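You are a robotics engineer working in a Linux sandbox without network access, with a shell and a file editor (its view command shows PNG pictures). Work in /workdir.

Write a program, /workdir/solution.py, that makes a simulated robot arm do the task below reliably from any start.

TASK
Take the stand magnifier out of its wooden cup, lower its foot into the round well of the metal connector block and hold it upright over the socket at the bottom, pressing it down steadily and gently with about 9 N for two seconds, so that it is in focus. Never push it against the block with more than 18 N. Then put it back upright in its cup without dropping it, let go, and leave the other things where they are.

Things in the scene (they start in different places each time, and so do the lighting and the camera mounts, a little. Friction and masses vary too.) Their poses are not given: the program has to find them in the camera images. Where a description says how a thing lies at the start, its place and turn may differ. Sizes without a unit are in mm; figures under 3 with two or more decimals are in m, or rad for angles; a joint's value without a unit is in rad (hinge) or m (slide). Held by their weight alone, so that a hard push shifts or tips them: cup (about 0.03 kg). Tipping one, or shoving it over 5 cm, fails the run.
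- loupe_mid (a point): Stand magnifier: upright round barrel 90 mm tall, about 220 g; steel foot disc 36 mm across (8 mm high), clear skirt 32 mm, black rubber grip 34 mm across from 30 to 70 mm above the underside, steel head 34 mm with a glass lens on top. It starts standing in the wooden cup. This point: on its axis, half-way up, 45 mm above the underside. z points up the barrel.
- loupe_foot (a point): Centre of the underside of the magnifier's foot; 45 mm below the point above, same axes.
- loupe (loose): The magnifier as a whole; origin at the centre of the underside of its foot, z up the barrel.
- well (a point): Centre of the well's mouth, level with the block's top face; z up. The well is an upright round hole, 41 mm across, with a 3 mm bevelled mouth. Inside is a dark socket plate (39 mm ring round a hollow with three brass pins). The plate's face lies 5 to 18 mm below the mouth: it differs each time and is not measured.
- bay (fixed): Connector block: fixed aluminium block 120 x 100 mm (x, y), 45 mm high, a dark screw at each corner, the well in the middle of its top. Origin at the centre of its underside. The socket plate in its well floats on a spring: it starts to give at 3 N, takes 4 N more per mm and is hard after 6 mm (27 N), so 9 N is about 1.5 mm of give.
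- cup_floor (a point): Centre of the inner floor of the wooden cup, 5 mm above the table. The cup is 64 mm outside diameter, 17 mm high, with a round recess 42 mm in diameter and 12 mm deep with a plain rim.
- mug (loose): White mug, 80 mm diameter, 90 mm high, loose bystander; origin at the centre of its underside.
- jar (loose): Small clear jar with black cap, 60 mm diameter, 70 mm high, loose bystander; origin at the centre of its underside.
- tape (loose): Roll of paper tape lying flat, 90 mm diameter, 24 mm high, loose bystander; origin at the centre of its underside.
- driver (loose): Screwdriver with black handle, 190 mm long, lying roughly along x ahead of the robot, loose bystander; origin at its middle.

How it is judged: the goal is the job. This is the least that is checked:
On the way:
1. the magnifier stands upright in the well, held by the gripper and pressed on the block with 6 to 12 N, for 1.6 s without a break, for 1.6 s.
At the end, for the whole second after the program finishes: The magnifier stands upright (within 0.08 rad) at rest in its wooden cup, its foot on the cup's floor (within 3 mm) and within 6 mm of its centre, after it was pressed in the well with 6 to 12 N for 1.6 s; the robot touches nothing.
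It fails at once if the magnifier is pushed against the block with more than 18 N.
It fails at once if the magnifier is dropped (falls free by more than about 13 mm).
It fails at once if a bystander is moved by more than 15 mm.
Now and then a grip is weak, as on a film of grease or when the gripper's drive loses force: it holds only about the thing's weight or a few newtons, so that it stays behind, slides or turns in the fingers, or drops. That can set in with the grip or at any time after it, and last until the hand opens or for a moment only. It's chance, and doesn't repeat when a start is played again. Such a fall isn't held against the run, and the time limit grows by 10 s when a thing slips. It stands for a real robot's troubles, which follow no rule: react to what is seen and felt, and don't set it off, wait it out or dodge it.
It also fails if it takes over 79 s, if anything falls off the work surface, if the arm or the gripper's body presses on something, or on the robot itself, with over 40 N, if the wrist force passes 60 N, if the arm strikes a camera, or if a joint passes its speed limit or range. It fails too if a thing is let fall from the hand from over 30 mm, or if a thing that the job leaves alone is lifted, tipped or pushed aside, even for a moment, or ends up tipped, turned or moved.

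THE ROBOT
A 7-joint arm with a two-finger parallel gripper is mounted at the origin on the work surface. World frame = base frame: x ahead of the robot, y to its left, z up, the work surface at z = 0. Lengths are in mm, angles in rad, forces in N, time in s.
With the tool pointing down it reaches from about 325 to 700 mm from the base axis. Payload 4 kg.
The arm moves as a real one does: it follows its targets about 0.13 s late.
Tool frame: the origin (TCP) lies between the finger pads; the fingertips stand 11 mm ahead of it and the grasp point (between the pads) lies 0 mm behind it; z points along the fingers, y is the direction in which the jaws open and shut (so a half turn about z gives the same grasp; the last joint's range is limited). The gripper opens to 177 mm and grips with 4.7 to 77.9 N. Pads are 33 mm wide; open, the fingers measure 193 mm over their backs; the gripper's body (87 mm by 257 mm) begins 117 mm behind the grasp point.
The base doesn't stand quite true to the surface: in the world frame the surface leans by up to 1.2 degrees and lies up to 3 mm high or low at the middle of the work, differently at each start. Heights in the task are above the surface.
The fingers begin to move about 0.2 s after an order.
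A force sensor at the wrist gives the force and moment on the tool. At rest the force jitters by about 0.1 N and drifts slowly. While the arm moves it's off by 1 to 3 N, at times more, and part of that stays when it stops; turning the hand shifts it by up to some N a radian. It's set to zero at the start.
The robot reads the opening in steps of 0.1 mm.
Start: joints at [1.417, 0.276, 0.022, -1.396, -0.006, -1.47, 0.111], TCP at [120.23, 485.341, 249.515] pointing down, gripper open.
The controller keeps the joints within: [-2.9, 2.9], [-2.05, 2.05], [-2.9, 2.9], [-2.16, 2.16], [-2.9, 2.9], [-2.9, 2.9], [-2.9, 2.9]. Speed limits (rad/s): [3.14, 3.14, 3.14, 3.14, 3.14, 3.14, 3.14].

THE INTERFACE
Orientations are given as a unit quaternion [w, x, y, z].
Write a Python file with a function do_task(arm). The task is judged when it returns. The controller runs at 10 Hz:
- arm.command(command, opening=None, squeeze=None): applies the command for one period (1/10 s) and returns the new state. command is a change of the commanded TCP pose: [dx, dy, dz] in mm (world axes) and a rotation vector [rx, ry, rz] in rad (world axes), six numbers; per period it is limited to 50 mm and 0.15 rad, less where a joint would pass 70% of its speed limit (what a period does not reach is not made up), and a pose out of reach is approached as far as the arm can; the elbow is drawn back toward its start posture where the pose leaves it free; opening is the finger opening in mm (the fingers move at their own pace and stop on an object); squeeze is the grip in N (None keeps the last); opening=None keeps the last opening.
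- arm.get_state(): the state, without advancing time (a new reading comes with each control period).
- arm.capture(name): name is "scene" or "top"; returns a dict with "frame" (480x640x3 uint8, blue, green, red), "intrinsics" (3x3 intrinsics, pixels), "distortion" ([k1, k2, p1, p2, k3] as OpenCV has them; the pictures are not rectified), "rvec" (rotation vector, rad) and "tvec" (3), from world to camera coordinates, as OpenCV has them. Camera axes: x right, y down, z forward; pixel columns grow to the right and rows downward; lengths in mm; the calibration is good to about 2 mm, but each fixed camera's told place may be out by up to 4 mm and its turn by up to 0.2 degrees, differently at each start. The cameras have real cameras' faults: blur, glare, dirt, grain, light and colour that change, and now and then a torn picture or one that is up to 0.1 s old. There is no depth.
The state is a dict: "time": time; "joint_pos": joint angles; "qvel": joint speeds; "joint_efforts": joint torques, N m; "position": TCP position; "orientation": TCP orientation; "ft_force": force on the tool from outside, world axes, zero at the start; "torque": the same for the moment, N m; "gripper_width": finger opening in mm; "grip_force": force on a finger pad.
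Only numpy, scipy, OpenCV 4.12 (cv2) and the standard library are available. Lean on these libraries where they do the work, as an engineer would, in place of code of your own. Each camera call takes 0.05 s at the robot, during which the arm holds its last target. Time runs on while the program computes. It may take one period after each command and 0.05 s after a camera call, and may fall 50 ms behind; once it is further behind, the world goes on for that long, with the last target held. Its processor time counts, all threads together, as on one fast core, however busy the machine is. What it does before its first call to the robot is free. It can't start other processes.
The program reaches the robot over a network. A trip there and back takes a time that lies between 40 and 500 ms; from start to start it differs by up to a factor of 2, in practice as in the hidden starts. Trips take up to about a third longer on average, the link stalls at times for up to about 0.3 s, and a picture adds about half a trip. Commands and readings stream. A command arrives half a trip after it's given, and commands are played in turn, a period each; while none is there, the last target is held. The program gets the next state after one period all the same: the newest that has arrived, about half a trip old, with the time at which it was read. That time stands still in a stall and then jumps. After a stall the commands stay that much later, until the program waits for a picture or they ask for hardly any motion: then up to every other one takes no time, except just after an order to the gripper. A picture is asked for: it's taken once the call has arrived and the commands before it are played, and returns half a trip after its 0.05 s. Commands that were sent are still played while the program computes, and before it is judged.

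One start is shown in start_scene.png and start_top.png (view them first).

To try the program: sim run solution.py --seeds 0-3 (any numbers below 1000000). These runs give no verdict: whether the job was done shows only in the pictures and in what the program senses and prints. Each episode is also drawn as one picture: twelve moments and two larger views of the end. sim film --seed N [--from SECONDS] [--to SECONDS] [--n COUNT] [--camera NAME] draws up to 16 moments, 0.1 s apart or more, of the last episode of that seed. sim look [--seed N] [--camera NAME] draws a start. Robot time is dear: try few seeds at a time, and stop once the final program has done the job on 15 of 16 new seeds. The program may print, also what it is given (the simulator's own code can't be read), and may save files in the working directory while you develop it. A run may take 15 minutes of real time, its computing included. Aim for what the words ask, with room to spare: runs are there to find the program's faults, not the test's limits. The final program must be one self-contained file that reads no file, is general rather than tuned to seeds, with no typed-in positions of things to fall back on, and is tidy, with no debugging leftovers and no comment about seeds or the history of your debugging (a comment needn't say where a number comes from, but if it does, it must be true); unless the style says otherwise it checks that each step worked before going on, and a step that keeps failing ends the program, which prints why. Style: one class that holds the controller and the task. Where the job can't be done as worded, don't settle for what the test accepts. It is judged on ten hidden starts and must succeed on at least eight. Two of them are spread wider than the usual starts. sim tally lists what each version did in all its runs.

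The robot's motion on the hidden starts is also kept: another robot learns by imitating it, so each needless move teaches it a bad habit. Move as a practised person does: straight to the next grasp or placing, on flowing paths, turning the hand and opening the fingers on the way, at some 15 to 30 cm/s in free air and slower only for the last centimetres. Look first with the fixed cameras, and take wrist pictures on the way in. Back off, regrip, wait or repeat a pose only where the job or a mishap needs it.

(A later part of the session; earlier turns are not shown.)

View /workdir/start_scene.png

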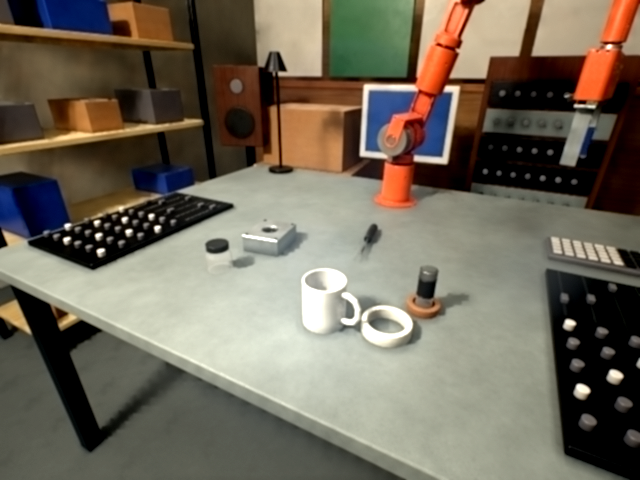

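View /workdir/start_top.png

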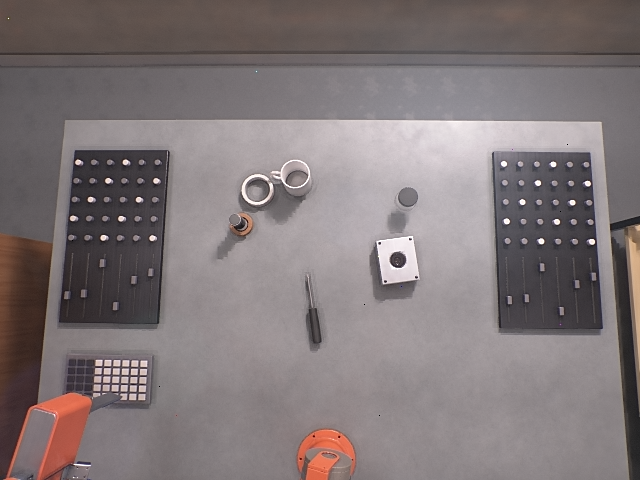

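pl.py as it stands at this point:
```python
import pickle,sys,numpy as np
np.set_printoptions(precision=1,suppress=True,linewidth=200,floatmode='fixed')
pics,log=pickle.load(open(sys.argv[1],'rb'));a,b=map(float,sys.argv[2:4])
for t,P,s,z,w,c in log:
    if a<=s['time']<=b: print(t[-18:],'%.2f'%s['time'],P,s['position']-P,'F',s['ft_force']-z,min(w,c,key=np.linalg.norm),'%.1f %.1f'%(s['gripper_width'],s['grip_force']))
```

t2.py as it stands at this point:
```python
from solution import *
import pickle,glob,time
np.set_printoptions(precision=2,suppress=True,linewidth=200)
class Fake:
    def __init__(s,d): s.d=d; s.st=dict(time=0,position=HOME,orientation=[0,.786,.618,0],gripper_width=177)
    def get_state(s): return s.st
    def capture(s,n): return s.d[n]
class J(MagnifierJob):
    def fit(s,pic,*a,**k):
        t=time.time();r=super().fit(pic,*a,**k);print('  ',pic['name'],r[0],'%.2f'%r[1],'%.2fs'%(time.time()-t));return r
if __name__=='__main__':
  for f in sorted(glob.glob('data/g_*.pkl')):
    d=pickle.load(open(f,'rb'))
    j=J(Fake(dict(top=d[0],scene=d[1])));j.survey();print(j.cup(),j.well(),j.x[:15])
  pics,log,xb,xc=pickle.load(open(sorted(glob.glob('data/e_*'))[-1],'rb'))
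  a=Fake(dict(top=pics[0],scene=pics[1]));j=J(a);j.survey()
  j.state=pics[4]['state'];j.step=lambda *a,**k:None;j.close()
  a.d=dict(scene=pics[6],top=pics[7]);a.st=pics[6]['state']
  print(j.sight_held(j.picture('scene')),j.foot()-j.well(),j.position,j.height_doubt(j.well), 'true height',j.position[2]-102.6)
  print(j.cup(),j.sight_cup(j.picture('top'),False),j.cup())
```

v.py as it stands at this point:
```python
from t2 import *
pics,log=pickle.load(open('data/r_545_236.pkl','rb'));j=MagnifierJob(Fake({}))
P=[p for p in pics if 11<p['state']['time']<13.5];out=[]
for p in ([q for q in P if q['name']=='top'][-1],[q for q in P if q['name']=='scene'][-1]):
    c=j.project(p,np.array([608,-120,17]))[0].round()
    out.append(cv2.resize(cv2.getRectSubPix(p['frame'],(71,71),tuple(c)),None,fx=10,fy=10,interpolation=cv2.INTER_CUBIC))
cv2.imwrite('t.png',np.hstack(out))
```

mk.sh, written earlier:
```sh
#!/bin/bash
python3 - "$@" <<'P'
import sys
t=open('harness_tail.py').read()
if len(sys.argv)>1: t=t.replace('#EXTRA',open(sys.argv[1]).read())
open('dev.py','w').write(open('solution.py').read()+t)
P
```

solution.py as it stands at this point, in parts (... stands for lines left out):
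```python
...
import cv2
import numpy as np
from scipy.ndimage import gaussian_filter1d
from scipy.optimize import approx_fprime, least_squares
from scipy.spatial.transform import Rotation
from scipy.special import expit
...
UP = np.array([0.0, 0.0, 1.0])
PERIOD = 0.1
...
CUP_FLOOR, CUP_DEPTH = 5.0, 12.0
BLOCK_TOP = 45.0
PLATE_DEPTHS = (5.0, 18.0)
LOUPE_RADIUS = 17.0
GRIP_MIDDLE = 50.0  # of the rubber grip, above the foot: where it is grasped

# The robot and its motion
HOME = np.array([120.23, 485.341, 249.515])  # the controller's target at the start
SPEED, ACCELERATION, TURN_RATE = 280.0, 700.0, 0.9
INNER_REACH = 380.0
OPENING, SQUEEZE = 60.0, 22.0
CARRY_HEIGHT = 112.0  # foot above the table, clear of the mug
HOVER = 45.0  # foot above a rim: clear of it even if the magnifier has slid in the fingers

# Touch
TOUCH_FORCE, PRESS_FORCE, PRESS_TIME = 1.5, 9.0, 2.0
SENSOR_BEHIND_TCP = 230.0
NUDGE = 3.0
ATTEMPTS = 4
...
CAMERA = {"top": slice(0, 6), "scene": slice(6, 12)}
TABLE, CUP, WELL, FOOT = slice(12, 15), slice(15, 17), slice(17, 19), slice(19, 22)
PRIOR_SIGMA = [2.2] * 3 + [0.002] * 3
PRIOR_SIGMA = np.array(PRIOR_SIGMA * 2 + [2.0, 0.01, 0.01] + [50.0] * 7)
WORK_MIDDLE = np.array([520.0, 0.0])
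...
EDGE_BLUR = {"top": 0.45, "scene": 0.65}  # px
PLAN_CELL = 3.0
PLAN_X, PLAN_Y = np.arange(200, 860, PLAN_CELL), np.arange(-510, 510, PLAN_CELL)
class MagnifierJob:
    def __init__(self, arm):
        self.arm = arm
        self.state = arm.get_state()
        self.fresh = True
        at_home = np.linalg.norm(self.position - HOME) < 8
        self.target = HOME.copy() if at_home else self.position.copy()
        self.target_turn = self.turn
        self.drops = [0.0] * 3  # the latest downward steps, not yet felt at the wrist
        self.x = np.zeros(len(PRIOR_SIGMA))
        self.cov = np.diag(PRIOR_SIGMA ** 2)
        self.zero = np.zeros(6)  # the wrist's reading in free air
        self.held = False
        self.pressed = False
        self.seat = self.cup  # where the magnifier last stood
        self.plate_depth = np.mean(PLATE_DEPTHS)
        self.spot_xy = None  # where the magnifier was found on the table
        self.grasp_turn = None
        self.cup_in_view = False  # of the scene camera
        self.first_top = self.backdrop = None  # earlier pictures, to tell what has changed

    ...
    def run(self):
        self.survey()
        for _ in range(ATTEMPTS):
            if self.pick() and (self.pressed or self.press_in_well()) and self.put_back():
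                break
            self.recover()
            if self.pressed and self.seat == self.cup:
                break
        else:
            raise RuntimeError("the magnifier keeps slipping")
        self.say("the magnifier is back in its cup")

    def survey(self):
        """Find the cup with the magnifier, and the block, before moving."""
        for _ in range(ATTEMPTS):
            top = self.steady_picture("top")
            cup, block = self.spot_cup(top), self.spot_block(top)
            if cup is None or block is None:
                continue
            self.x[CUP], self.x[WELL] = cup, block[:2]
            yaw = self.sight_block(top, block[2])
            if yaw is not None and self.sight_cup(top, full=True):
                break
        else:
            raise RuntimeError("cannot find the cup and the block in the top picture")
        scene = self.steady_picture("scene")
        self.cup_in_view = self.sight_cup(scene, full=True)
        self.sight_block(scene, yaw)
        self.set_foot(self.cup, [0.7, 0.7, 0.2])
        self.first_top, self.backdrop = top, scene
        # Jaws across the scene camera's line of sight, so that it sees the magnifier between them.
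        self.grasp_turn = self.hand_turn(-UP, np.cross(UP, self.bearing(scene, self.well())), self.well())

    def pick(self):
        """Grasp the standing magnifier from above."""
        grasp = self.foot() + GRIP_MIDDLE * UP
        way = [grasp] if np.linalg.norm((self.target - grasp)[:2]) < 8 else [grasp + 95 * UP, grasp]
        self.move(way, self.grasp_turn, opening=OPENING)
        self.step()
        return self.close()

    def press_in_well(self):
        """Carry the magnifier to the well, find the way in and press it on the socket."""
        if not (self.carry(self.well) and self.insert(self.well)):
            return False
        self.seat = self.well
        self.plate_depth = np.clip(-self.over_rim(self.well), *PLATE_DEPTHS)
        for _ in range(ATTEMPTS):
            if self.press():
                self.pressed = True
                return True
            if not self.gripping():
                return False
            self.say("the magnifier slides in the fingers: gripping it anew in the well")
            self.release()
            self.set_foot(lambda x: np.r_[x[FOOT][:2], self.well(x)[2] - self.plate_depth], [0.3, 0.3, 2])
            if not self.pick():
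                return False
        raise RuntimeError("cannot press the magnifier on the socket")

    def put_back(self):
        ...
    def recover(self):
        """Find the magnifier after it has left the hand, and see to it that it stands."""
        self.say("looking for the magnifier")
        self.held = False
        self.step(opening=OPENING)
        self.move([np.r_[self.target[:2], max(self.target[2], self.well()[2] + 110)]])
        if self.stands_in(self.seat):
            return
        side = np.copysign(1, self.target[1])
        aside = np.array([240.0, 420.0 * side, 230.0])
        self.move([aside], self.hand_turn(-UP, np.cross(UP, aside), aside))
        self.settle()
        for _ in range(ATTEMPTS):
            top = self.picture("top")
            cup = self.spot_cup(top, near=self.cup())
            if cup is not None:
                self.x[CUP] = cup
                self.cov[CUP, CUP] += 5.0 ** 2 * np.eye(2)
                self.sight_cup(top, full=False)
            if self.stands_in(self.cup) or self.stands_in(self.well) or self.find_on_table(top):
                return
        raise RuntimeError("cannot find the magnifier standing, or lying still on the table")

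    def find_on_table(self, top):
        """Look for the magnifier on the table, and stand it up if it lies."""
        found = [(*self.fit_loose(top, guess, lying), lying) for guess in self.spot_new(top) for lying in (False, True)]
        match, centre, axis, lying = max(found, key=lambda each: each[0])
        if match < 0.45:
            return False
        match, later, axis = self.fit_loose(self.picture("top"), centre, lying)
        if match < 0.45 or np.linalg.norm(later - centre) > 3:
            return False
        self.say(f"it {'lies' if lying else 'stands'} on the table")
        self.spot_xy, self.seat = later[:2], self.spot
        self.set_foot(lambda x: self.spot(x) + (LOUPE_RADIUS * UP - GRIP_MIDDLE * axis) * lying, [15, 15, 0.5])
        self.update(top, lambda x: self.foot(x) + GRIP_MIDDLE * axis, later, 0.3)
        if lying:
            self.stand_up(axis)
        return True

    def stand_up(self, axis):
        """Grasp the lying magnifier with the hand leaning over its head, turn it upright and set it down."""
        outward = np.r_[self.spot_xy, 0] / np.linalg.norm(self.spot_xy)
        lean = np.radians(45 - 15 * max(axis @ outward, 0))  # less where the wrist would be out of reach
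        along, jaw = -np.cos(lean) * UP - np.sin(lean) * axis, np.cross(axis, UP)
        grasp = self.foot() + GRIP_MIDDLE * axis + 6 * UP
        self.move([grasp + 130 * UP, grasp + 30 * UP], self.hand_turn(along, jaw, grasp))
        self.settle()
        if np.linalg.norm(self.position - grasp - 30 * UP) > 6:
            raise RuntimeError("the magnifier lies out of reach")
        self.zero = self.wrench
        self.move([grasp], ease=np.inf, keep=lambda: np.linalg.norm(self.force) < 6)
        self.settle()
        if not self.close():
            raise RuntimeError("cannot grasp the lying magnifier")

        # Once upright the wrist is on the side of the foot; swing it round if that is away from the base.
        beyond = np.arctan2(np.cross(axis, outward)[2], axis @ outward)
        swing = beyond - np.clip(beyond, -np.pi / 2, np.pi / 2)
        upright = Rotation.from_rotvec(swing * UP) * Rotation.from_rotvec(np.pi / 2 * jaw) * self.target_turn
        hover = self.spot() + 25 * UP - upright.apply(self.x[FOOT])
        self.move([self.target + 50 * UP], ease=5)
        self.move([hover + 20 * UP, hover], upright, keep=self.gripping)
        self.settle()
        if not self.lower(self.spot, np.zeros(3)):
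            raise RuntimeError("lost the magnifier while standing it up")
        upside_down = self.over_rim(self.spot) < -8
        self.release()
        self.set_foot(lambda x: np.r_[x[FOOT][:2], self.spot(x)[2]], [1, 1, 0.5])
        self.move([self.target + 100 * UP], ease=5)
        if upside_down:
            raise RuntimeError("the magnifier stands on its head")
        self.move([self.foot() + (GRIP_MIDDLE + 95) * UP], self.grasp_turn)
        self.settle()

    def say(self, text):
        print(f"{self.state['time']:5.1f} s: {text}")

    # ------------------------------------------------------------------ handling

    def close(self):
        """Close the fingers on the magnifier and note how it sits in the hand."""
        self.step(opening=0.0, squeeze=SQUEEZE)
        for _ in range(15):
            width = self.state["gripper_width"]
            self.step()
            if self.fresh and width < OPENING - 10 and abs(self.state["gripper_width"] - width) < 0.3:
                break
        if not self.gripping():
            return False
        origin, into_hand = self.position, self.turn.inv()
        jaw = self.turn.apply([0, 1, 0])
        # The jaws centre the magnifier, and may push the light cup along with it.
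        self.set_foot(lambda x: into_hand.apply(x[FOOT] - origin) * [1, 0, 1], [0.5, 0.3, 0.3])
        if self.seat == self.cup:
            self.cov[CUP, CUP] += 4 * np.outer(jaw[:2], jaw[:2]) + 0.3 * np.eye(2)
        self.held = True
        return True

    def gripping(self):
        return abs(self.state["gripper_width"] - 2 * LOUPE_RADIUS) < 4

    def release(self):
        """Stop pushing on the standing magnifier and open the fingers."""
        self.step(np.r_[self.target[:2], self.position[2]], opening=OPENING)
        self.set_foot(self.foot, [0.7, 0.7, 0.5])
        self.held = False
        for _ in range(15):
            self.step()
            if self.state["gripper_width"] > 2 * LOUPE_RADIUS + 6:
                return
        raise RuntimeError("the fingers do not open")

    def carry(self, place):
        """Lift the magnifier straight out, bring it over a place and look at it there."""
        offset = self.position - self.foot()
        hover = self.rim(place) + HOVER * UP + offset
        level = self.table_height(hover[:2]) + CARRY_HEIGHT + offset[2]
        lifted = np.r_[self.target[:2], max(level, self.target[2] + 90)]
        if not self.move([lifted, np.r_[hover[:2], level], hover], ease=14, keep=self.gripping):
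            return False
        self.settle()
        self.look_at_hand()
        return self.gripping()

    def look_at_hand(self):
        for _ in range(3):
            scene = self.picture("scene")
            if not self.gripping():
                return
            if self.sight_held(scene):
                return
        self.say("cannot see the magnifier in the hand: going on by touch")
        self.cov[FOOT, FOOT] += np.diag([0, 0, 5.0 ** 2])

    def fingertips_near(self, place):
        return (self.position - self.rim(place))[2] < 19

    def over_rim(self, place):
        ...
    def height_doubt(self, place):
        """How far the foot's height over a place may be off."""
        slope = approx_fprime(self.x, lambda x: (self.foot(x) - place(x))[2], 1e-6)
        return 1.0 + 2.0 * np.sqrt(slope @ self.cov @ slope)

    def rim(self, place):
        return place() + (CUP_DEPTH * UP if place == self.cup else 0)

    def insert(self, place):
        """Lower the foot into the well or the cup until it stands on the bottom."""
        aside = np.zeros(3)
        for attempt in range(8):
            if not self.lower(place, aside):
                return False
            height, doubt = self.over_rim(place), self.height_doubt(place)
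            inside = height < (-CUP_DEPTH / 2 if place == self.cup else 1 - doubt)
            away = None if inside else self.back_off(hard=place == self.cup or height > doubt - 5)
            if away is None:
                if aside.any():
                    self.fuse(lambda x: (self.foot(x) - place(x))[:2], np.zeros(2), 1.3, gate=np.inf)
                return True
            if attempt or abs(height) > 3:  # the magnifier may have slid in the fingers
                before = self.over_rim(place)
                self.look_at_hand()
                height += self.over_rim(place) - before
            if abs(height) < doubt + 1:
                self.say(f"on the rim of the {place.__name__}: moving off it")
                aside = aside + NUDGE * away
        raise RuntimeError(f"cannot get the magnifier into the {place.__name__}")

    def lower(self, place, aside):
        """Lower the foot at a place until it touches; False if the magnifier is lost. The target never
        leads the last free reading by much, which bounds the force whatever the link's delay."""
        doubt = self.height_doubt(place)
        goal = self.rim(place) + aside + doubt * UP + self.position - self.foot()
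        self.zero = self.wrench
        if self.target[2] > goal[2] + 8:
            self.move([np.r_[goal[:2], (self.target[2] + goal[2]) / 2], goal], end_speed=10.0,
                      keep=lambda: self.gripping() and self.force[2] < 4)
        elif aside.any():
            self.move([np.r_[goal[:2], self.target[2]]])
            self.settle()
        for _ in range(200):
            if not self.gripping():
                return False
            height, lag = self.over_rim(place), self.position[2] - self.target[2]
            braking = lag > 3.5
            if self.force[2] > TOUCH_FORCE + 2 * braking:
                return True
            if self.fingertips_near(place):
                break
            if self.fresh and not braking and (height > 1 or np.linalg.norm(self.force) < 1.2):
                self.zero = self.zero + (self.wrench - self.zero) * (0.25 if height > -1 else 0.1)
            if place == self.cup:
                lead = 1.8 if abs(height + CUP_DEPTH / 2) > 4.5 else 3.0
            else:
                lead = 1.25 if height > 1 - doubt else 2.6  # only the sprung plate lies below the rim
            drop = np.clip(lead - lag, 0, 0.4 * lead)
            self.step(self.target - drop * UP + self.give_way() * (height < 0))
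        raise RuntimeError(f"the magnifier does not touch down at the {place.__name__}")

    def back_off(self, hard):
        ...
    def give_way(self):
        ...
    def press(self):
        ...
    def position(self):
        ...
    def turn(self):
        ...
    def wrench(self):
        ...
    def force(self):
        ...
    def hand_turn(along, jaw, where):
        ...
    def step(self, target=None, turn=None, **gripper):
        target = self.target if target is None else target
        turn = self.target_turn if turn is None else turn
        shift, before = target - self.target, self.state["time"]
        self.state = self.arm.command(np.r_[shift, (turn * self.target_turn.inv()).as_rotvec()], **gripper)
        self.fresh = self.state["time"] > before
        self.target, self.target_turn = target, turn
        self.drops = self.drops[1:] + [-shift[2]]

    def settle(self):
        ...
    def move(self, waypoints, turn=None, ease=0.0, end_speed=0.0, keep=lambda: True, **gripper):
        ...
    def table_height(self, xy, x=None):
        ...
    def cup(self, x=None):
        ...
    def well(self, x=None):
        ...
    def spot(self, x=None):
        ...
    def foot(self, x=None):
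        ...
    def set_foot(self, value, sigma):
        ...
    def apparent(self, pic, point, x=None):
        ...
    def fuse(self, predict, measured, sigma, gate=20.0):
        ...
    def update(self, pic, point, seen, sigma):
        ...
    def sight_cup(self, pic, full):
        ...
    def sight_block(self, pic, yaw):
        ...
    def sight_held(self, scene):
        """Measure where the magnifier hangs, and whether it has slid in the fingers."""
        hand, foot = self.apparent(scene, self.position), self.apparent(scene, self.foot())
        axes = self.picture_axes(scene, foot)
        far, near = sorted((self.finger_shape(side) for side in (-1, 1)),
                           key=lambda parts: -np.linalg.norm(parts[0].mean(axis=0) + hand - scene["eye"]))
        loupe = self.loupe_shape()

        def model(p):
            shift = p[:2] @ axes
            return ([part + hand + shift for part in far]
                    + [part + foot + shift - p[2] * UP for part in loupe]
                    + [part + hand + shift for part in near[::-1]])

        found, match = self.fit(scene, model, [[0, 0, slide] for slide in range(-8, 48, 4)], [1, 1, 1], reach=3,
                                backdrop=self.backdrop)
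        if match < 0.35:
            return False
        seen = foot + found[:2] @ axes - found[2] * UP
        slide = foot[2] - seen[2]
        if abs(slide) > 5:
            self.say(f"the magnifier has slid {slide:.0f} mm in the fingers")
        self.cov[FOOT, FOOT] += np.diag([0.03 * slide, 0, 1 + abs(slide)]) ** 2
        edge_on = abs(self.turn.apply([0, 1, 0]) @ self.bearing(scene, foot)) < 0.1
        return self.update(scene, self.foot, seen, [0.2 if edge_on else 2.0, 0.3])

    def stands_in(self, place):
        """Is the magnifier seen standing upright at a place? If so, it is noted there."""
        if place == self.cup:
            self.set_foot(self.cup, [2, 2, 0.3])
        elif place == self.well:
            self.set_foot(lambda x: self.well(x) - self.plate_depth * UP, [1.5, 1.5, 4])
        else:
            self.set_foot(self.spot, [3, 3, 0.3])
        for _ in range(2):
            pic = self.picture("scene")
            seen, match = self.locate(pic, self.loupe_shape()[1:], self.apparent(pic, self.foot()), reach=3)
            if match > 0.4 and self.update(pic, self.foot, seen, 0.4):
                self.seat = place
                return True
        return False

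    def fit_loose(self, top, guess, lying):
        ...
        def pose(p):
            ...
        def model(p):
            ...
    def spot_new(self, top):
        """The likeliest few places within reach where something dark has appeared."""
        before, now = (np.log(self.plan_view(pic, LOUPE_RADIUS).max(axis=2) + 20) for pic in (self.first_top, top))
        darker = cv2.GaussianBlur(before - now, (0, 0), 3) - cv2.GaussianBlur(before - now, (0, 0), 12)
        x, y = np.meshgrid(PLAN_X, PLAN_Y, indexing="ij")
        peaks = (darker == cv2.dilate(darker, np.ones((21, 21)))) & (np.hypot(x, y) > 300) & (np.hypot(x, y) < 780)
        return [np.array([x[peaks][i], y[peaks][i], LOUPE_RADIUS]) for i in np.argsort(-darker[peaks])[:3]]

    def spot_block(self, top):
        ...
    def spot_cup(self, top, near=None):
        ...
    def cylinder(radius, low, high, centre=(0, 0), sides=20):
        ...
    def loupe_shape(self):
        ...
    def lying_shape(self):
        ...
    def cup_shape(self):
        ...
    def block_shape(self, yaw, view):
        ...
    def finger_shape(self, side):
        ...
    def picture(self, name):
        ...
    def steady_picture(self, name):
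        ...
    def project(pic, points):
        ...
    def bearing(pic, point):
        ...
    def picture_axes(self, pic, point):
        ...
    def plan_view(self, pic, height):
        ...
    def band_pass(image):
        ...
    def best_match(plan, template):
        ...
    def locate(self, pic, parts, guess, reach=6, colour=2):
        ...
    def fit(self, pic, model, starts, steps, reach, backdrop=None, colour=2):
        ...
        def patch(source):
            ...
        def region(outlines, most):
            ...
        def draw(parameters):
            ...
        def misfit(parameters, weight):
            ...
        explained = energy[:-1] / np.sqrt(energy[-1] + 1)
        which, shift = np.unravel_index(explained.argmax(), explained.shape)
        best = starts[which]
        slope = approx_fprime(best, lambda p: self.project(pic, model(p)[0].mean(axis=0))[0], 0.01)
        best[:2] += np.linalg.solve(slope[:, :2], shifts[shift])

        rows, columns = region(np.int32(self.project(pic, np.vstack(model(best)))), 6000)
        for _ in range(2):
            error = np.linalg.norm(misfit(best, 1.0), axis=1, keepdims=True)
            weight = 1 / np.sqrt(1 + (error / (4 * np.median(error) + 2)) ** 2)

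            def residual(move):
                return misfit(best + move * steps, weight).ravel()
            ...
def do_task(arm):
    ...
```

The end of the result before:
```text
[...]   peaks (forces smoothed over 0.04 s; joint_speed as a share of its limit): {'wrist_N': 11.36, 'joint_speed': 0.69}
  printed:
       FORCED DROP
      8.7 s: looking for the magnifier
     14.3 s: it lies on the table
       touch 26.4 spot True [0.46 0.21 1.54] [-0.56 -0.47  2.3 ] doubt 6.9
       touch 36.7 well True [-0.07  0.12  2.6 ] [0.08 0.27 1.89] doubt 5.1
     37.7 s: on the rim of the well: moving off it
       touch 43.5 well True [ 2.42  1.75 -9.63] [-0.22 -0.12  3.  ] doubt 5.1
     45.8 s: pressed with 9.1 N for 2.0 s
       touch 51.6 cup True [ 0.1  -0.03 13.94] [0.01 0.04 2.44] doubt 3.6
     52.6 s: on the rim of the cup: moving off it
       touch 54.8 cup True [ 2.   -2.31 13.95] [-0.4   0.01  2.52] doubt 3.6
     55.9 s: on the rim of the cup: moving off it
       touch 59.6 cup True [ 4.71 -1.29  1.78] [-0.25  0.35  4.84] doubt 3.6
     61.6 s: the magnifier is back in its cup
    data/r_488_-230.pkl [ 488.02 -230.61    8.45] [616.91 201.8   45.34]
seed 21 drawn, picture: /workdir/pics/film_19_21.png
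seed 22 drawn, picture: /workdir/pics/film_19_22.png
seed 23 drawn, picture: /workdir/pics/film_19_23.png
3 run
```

```bash
cd /workdir; python3 pl.py data/r_596_210.pkl 17.5 21; cat > v.py <<'E'
from t2 import *
pics,log=pickle.load(open('data/r_562_-158.pkl','rb'));j=J(Fake({}));out=[]
P=[p for p in pics if p['held'] and p['name']=='scene'];j.backdrop=pics[4]
for p in P[:1]:
    j.x,j.cov,j.held,j.state=p['x'].copy(),p['cov'].copy(),True,p['state'];print(j.sight_held(p))
    c=j.project(p,p['state']['position'])[0].round()
    out+=[cv2.resize(cv2.getRectSubPix(q['frame'],(91,111),tuple(c)),None,fx=6,fy=6,interpolation=cv2.INTER_CUBIC) for q in (p,pics[4])]
cv2.imwrite('t.png',np.hstack(out))
for f in('data/r_488_-230.pkl','data/r_562_-158.pkl'):
  pics,log=pickle.load(open(f,'rb'))
  Q=np.array([l[2]['joint_pos'] for l in log]);V=np.abs([l[2]['qvel'] for l in log]);print(Q.min(0),Q.max(0),V.max(0),log[V.max(1).argmax()][2]['time'],Q[V.max(1).argmax()])
E
python3 v.py
```

View /workdir/t.png

View /workdir/pics/film_19_22.png

View /workdir/pics/film_19_23.png

```text
move.step 17.57 [514.2 -67.2  28.1] [ 0.0 -0.1  9.8] F [-0.2  0.0  0.3] [ 91.5 188.5 -28.8] 60.0 0.0
move.step 17.70 [514.2 -67.2  24.4] [ 0.0 -0.0  8.8] F [ 0.5 -0.5  0.1] [ 91.5 188.5 -28.8] 60.0 0.0
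move.step 17.79 [514.2 -67.2  22.8] [-0.0 -0.0  7.1] F [ 0.5 -0.6  1.4] [ 91.5 188.5 -28.8] 60.0 0.0
settle.step 17.90 [514.2 -67.2  22.8] [-0.1 -0.0  3.2] F [ 0.1 -0.3  0.3] [ 91.5 188.5 -28.8] 60.0 0.0
settle.step 18.00 [514.2 -67.2  22.8] [-0.1  0.0  0.9] F [-0.2  0.1 -0.1] [ 91.5 188.5 -28.8] 60.0 0.0
settle.step 18.09 [514.2 -67.2  22.8] [-0.0  0.0  0.2] F [-0.1 -0.5  0.5] [ 91.5 188.5 -28.8] 60.0 0.0
close.step 18.18 [514.2 -67.2  22.8] [ 0.0 -0.0  0.0] F [-0.4 -0.2  0.3] [ 91.5 188.5 -28.8] 60.0 0.0
close.step 18.29 [514.2 -67.2  22.8] [-0.0  0.0 -0.1] F [-0.1  0.1  0.4] [ 91.5 188.5 -28.8] 60.0 0.0
close.step 18.39 [514.2 -67.2  22.8] [-0.1  0.1 -0.3] F [ 0.6 -0.2  0.6] [ 91.5 188.5 -28.8] 60.0 0.0
close.step 18.50 [514.2 -67.2  22.8] [-0.1  0.1 -0.4] F [ 0.4 -0.2  0.6] [ 91.5 188.5 -28.8] 50.5 0.0
close.step 18.59 [514.2 -67.2  22.8] [ 0.1  0.1 -0.5] F [ 1.8 -0.0 -0.1] [ 91.5 188.5 -28.8] 33.7 15.1
close.step 18.69 [514.2 -67.2  22.8] [-0.1  0.1 -0.5] F [ 0.4 -0.6  1.9] [ 91.5 188.5 -28.8] 33.4 22.0
close.step 18.79 [514.2 -67.2  22.8] [-0.1  0.1 -0.6] F [ 0.6 -0.5  2.4] [ 91.5 188.5 -28.8] 33.5 16.5
move.step 18.89 [514.2 -67.2  25.6] [-0.2  0.1 -3.6] F [ 0.3 -0.4  0.8] [ 91.4 188.4 -29.0] 33.8 5.5
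move.step 18.90 [514.2 -67.2  30.8] [-0.2  0.1 -8.9] F [ 0.6 -0.6  0.8] [ 91.4 188.4 -29.1] 33.8 5.4
move.step 19.09 [514.2 -67.2  42.4] [ -0.2   0.1 -19.7] F [-0.3 -0.4  0.0] [ 91.4 188.4 -28.3] 33.8 5.4
move.step 19.19 [514.2 -67.2  55.7] [  0.1  -0.0 -31.6] F [-0.1  0.2 -0.2] [ 91.8 188.3 -27.0] 33.7 5.4
move.step 19.28 [514.2 -67.2  65.2] [ -0.5   0.4 -37.4] F [ 0.1 -0.2 -0.9] [ 91.1 188.7 -23.2] 33.7 5.4
move.step 19.40 [514.2 -67.2  70.9] [ -1.8   0.7 -32.9] F [-0.4 -0.1 -4.0] [ 89.8 189.0 -13.0] 30.2 22.0
move.step 19.50 [514.2 -67.2  72.8] [ -1.1   0.0 -22.4] F [-0.0 -0.2 -1.4] [ 90.5 188.3  -0.7] 30.3 21.8
move.step 19.59 [514.2 -67.1  73.4] [ -0.6  -0.3 -13.1] F [-0.7  0.3 -0.9] [ 91.0 188.0   9.2] 30.1 21.7
move.step 19.69 [514.2 -67.0  74.4] [-0.4 -0.5 -6.8] F [-0.3 -0.2 -0.8] [ 91.2 188.0  16.5] 30.0 21.7
move.step 19.78 [514.2 -66.9  74.4] [-0.3 -0.5 -3.4] F [-0.4  0.3 -1.9] [ 91.3 188.1  19.9] 30.0 21.6
move.step 19.90 [514.2 -66.8  74.4] [-0.0 -0.4 -1.4] F [ 0.4  0.1 -2.2] [ 91.6 188.3  21.8] 30.0 21.6
settle.step 19.99 [514.2 -66.8  74.4] [ 0.1 -0.8  0.5] F [-0.4 -0.7 -1.7] [ 91.8 187.8  23.4] 30.0 21.6
settle.step 20.10 [514.2 -66.8  74.4] [ 0.9 -0.9  1.2] F [-0.3 -0.5 -2.0] [ 92.6 187.7  23.9] 30.0 21.6
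settle.step 20.20 [514.2 -66.8  74.4] [ 0.5 -1.1  0.7] F [-0.2 -0.3 -2.3] [ 92.1 187.4  23.3] 30.0 21.6
move.step 20.29 [514.2 -69.4  72.8] [0.3 1.8 2.0] F [-0.2  0.5  0.6] [ 91.9 187.8  22.9] 30.0 21.6
move.step 20.39 [514.1 -70.9  72.8] [0.3 3.8 1.8] F [ 0.1 -0.1  0.8] [ 91.8 188.3  22.8] 30.0 21.6
move.step 20.50 [514.1 -71.5  72.8] [0.2 4.8 1.7] F [0.5 0.4 0.4] [ 91.7 188.6  22.7] 30.0 21.6
   scene [0.02 2.39 3.63] 0.25 0.48s
False
[-0.76  0.06 -0.48 -1.99 -0.33 -2.04 -2.4 ] [ 1.42  1.11  0.37 -0.59  1.42 -0.66  0.21] [1.01 0.63 0.48 0.9  1.46 1.06 2.15] 28.8083 [-0.18  0.29 -0.01 -1.78  0.68 -0.76 -1.16]
[-0.54  0.06 -0.44 -1.77 -0.51 -1.68 -2.12] [ 1.42  0.91  0.28 -1.23  0.75 -1.02  0.49] [0.86 0.42 0.29 0.49 0.95 0.47 1.57] 27.0667 [-0.08  0.31  0.06 -1.65  0.4  -1.02 -0.88]
```

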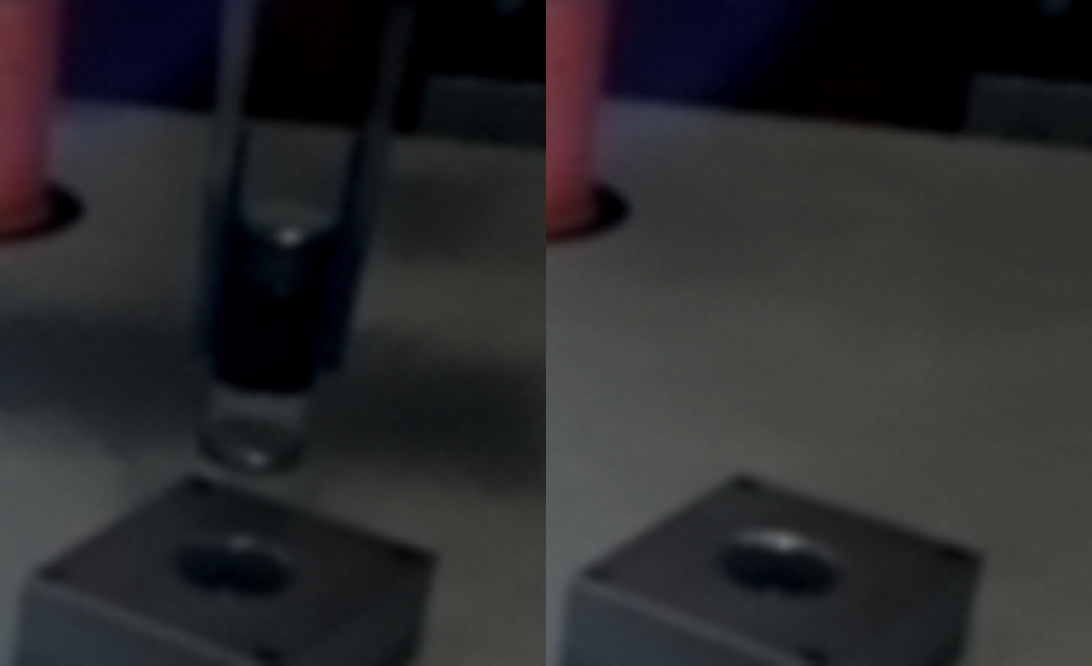

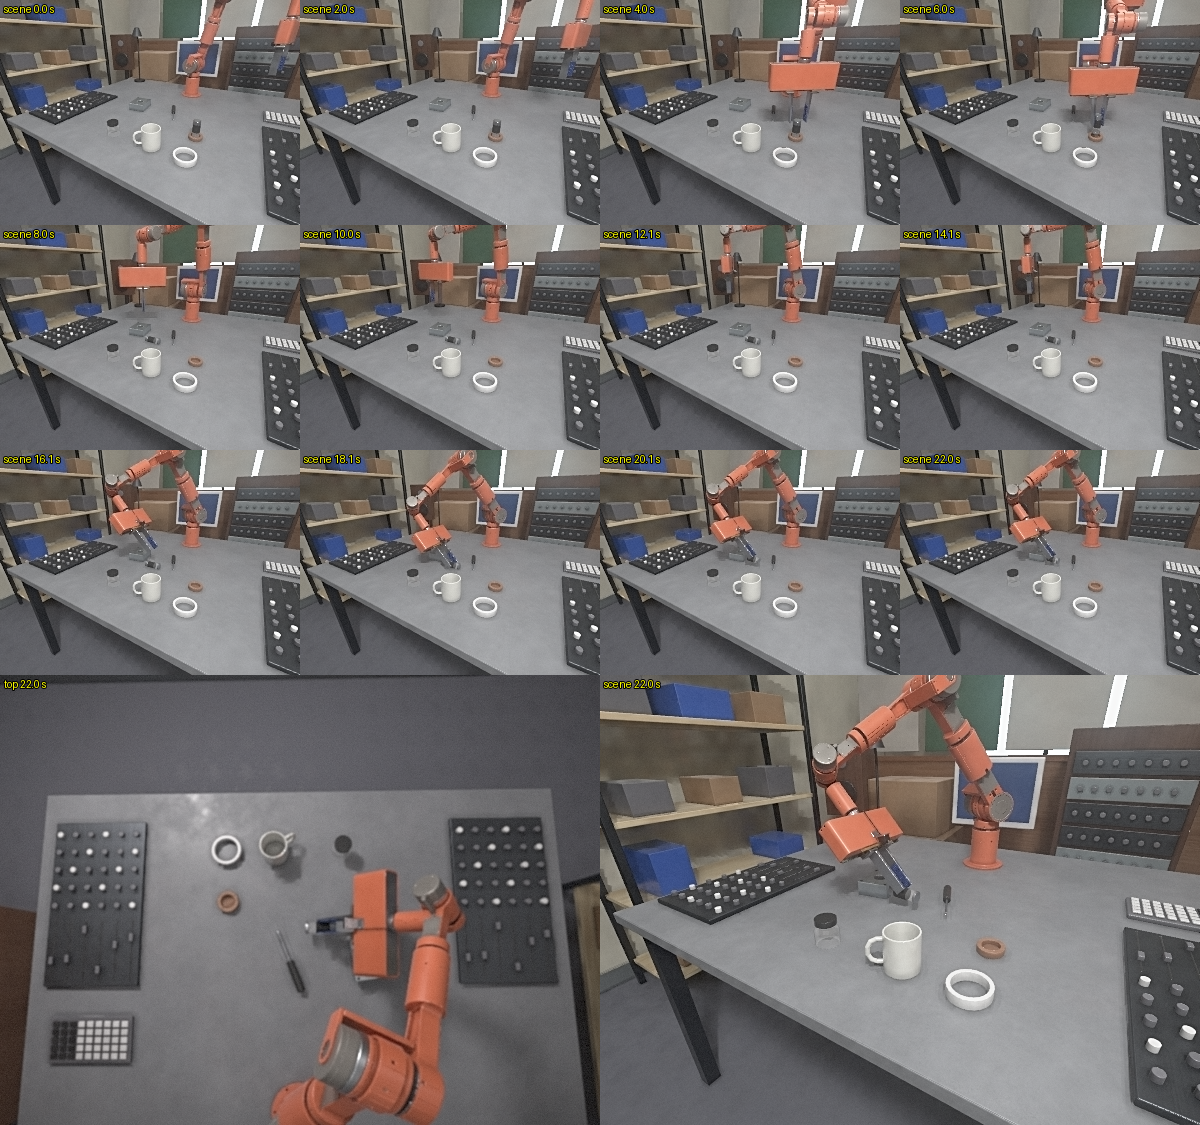

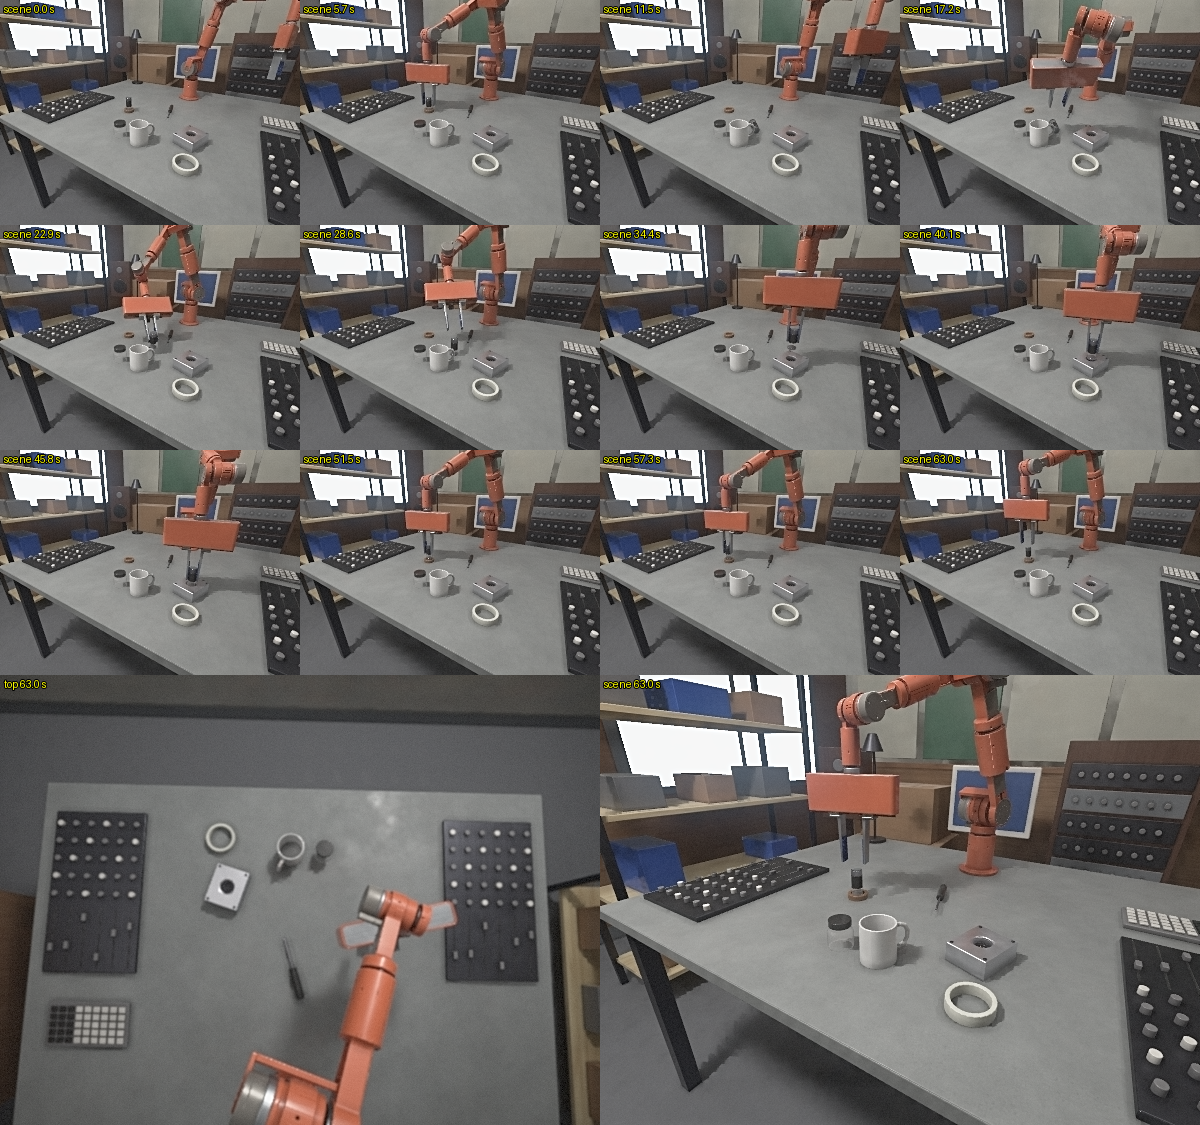

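```bash
cd /workdir; python3 - <<'E'
s=open('solution.py').read()
def rep(a,b,new):
    global s
    i=s.index(a);j=s.index(b,i);s=s[:i]+new+s[j:]
def sub(a,b):
    global s
    assert a in s,a
    s=s.replace(a,b)
rep('''            if not self.gripping():
                return False
            self.say("the magnifier slides''','''        raise RuntimeError("cannot press''','''            if not (self.gripping() and self.regrip("the magnifier slides in the fingers")):
                return False
''')
rep("        side = np.copysign(1, self.target[1])","            top = self.picture(\"top\")",'''        for _ in range(ATTEMPTS):
            clear = np.array([240.0, np.copysign(420.0, self.target[1]), 230.0])  # out of the top camera's way
            if np.linalg.norm(self.target - clear) > 20:
                self.move([clear], self.hand_turn(-UP, np.cross(UP, clear), clear))
                self.settle()
''')
rep("    def find_on_table","    def say(",'''    def find_on_table(self, top):
        """Look for the magnifier on the table, and stand it up if it lies."""
        found = [(*self.fit_loose(top, guess, lying), lying) for guess in self.spot_new(top) for lying in (False, True)]
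        _, centre, _, lying = max(found, key=lambda each: each[0])
        match, later, axis = self.fit_loose(self.picture("top"), centre, lying)
        if match < 0.5 or np.linalg.norm(later - centre) > 3:
            return False
        self.say(f"it {'lies' if lying else 'stands'} on the table")
        self.spot_xy, self.seat = later[:2], self.spot
        self.set_foot(lambda x: self.spot(x) + (LOUPE_RADIUS * UP - GRIP_MIDDLE * axis) * lying, [15, 15, 0.5])
        self.update(top, lambda x: self.foot(x) + GRIP_MIDDLE * axis, later, 0.3)
        return not lying or self.stand_up(axis)

    def stand_up(self, axis):
        """Grasp the lying magnifier with the hand leaning over its head, turn it upright and set it down."""
        outward = np.r_[self.spot_xy, 0] / np.linalg.norm(self.spot_xy)
        lean = np.radians(45 - 15 * max(axis @ outward, 0))  # less where the wrist would be out of reach
        along, jaw = -np.cos(lean) * UP - np.sin(lean) * axis, np.cross(axis, UP)
        grasp = self.foot() + GRIP_MIDDLE * axis + 5 * UP
        self.move([grasp + 130 * UP, grasp + 30 * UP], self.hand_turn(along, jaw, grasp))
        self.settle()
        if np.linalg.norm(self.position - grasp - 30 * UP) > 6:
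            raise RuntimeError("the magnifier lies out of reach")
        self.feel_down(grasp)
        if self.close():
            self.move([grasp + 30 * UP], ease=12)
            self.settle()
            if self.weak or not self.gripping(slack=1.5):
                self.feel_down(grasp + UP)
                self.release()
        standing = self.held and self.turn_upright(axis, outward)
        self.held = False
        self.move([self.target + 110 * UP], ease=5, opening=OPENING)
        if standing:
            self.move([self.foot() + (GRIP_MIDDLE + 95) * UP], self.grasp_turn)
            self.settle()
        return standing

    def turn_upright(self, axis, outward):
        # Once upright the wrist is on the side of the foot; swing it round if that is away from the base.
        beyond = np.arctan2(np.cross(axis, outward)[2], axis @ outward)
        swing = Rotation.from_rotvec((beyond - np.clip(beyond, -np.pi / 2, np.pi / 2)) * UP)
        upright = swing * Rotation.from_rotvec(np.pi / 2 * np.cross(axis, UP)) * self.target_turn
        hover = self.spot() + 25 * UP - upright.apply(self.x[FOOT])
        self.move([hover + 20 * UP, hover], upright, keep=self.gripping)
        self.settle()
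        if not (self.gripping() and self.lower(self.spot, np.zeros(3))):
            return False
        upside_down = self.over_rim(self.spot) < -8
        self.release()
        if upside_down:
            raise RuntimeError("the magnifier stands on its head")
        self.set_foot(lambda x: np.r_[x[FOOT][:2], self.spot(x)[2]], [2, 2, 0.5])
        return True

''')
sub('''    def gripping(self):
        return abs(self.state["gripper_width"] - 2 * LOUPE_RADIUS) < 4
''','''    def gripping(self, slack=8.0):
        return 2 * LOUPE_RADIUS - slack < self.state["gripper_width"] < 2 * LOUPE_RADIUS + 4

    def regrip(self, why):
        """Let go of the magnifier where it stands and grasp it anew."""
        self.say(f"{why}: gripping anew")
        self.release()
        self.set_foot(lambda x: np.r_[x[FOOT][:2], self.bottom(self.seat, x)[2]], [0.3, 0.3, 1.5])
        return self.pick()

    def feel_down(self, goal):
        """Go slowly to a goal, or until something is in the way."""
        self.zero = self.wrench
        if not self.move([goal], ease=np.inf, keep=lambda: np.linalg.norm(self.force) < 5):
            self.step(self.position + UP)
        self.settle()
''')
sub("        self.held = True\n","        self.held, self.weak = True, False\n")
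sub("        self.pressed = False\n","        self.weak = False  # the gripper's drive has lost force during this grip\n        self.pressed = False\n")
rep("    def carry(","    def look_at_hand",'''    def carry(self, place):
        """Lift the magnifier straight out, bring it over a place and look at it there."""
        for _ in range(ATTEMPTS):
            start, offset = self.target, self.position - self.foot()
            hover = self.rim(place) + HOVER * UP + offset
            level = self.table_height(hover[:2]) + CARRY_HEIGHT + offset[2]
            lifted = np.r_[start[:2], max(level, start[2] + 90)]
            if self.move([lifted, np.r_[hover[:2], level], hover], ease=14,
                         keep=lambda: self.gripping() and not (self.weak and self.target[2] < start[2] + 16)):
                self.settle()
                self.look_at_hand()
                return self.gripping()
            if not self.gripping():
                return False
            self.feel_down(start + 2 * UP)
            if not self.regrip("the grip is weak"):
                return False
        raise RuntimeError("the grip stays weak")

''')
sub('''        shift, before = target''','''        if self.held and not self.weak and not gripper and self.state["grip_force"] < SQUEEZE / 2:
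            self.weak, gripper = True, dict(squeeze=FULL_SQUEEZE)
        shift, before = target''')
sub("OPENING, SQUEEZE = 60.0, 22.0","OPENING, SQUEEZE, FULL_SQUEEZE = 60.0, 22.0, 70.0")
sub("700.0, 0.9","700.0, 0.8")
sub('''    def insert(self''','''    def bottom(self, place, x=None):
        """Where the foot rests at a place."""
        return place(x) - (self.plate_depth * UP if place == self.well else 0)

    def insert(self''')
rep("        if place == self.cup:\n            self.set_foot(self.cup, [2","        for _ in range(2):",'''        self.set_foot(lambda x: self.bottom(place, x), [2, 2, 4 if place == self.well else 0.5])
''')
sub("self.apparent(pic, self.foot()), reach=3)","self.apparent(pic, self.foot()), reach=3, colour=1)")
sub("backdrop=self.backdrop)\n        if match < 0.35","backdrop=self.backdrop, colour=0.7)\n        if match < 0.3")
sub("& (np.hypot(x, y) > 300) & (np.hypot(x, y) < 780)","& (np.abs(np.hypot(x, y) - 540) < 240) & (np.abs(y) < 440)")
sub('''            self.step()
            if self.fresh and width < OPENING - 10 and abs(self.state["gripper_width"] - width) < 0.3:''','''            self.step()
            if self.fresh and width < OPENING - 10 and abs(self.state["gripper_width"] - width) < 0.3:''')
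open('solution.py','w').write(s)
E
sed -i '/^class R2/,$d' rp.py; cat >> rp.py <<'E'
E=np.array([run(p,l) for f,p,l in D]);print(' pad',E[:,0],'\n jaw',E[:,1])
E
export OMP_NUM_THREADS=1; python3 rp.py; python3 v.py | head -2; sed -i 's/pics\[4\]/pics[4]/' v.py
cat > wide.py <<'E'
from t2 import *
import os
d=pickle.load(open(sorted(glob.glob('data/g_*'))[0],'rb'))
E
./mk.sh; sim run dev.py --seeds 41; sim run dev.py --seeds 47; sim run dev.py --seeds 29;  sim run dev.py --seeds 38; sim run dev.py --seeds 35
```

```text
['460_-223', '474_-324', '478_-273', '537_239', '561_138', '594_133', '594_283']
 pad [-0.76 -0.03 -1.01 -0.06  1.95  0.84  0.3 ] 
 jaw [-1.01  0.32 -0.31  0.08 -0.73 -0.89  1.95]
   scene [-0.06  2.69  3.95] 0.25 0.27s
False
seed 41: ran (28.01 s, 0.35 s of it while the program computed)
  peaks (forces smoothed over 0.04 s; joint_speed as a share of its limit): {'wrist_N': 10.17, 'joint_speed': 0.25}
  printed:
       touch 14.7 well True [  0.21  -0.11 -12.96] [-0.27 -0.25  2.65] doubt 3.5
     17.2 s: pressed with 8.9 N for 2.0 s
       touch 24.7 cup True [ 0.06 -0.02  0.61] [-0.4   0.82  5.04] doubt 3.1
     26.6 s: the magnifier is back in its cup
    data/r_476_-197.pkl [ 476.09 -197.3     8.74] [641.31 323.    40.2 ]
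seed 41 drawn, picture: /workdir/pics/film_20_41.png
1 run
seed 47: ran (40.46 s, 0.74 s of it while the program computed)
  peaks (forces smoothed over 0.04 s; joint_speed as a share of its limit): {'wrist_N': 7.29, 'joint_speed': 0.23}
  printed:
      9.9 s: cannot see the magnifier in the hand: going on by touch
       touch 17.5 well True [  0.1    0.09 -10.16] [-0.48  0.31  2.61] doubt 11.3
     22.4 s: pressed with 9.3 N for 2.0 s
     25.7 s: the magnifier has slid 37 mm in the fingers
       touch 37.2 cup True [  0.03   0.18 -37.41] [-0.14  0.3   1.94] doubt 3.5
     39.1 s: the magnifier is back in its cup
    data/r_694_-96.pkl [694.69 -96.82   4.92] [607.74 218.44  45.03]
seed 47 drawn, picture: /workdir/pics/film_21_47.png
1 run
seed 29: ran (23.56 s, 0.57 s of it while the program computed)
  peaks (forces smoothed over 0.04 s; joint_speed as a share of its limit): {'wrist_N': 13.71, 'joint_speed': 0.23}
  printed:
       touch 12.1 well True [ 0.22  0.02 -7.56] [-0.58  0.47  3.58] doubt 3.6
     14.4 s: pressed with 9.1 N for 2.0 s
       touch 20.3 cup True [ 0.04 -0.02  1.39] [0.22 0.5  5.39] doubt 3.2
     22.2 s: the magnifier is back in its cup
    data/r_493_-143.pkl [ 493.66 -143.72    6.43] [447.62  87.93  42.94]
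seed 29 drawn, picture: /workdir/pics/film_22_29.png
1 run
seed 38: ran (25.22 s, 0.57 s of it while the program computed)
  peaks (forces smoothed over 0.04 s; joint_speed as a share of its limit): {'wrist_N': 6.76, 'joint_speed': 0.24}
  printed:
       touch 12.8 well True [ 0.02  0.03 -9.03] [-0.37 -0.05  2.26] doubt 3.4
     15.3 s: pressed with 8.8 N for 2.1 s
       touch 22.1 cup True [ 0.06 -0.02  0.28] [0.06 0.4  4.19] doubt 3.1
     23.9 s: the magnifier is back in its cup
    data/r_494_-241.pkl [ 494.06 -241.43    8.87] [603.22 155.65  43.42]
seed 38 drawn, picture: /workdir/pics/film_23_38.png
1 run
seed 35: ran (28.63 s, 0.57 s of it while the program computed)
  peaks (forces smoothed over 0.04 s; joint_speed as a share of its limit): {'wrist_N': 10.19, 'joint_speed': 0.22}
  printed:
       touch 13.1 well True [  0.05  -0.06 -11.76] [-0.27  0.41  2.76] doubt 4.3
     18.2 s: pressed with 8.9 N for 2.1 s
       touch 25.5 cup True [0.37 0.22 0.88] [-0.56  0.19  6.38] doubt 3.2
     27.2 s: the magnifier is back in its cup
    data/r_412_230.pkl [412.67 230.56   7.34] [ 466.49 -355.     42.45]
seed 35 drawn, picture: /workdir/pics/film_24_35.png
1 run
```

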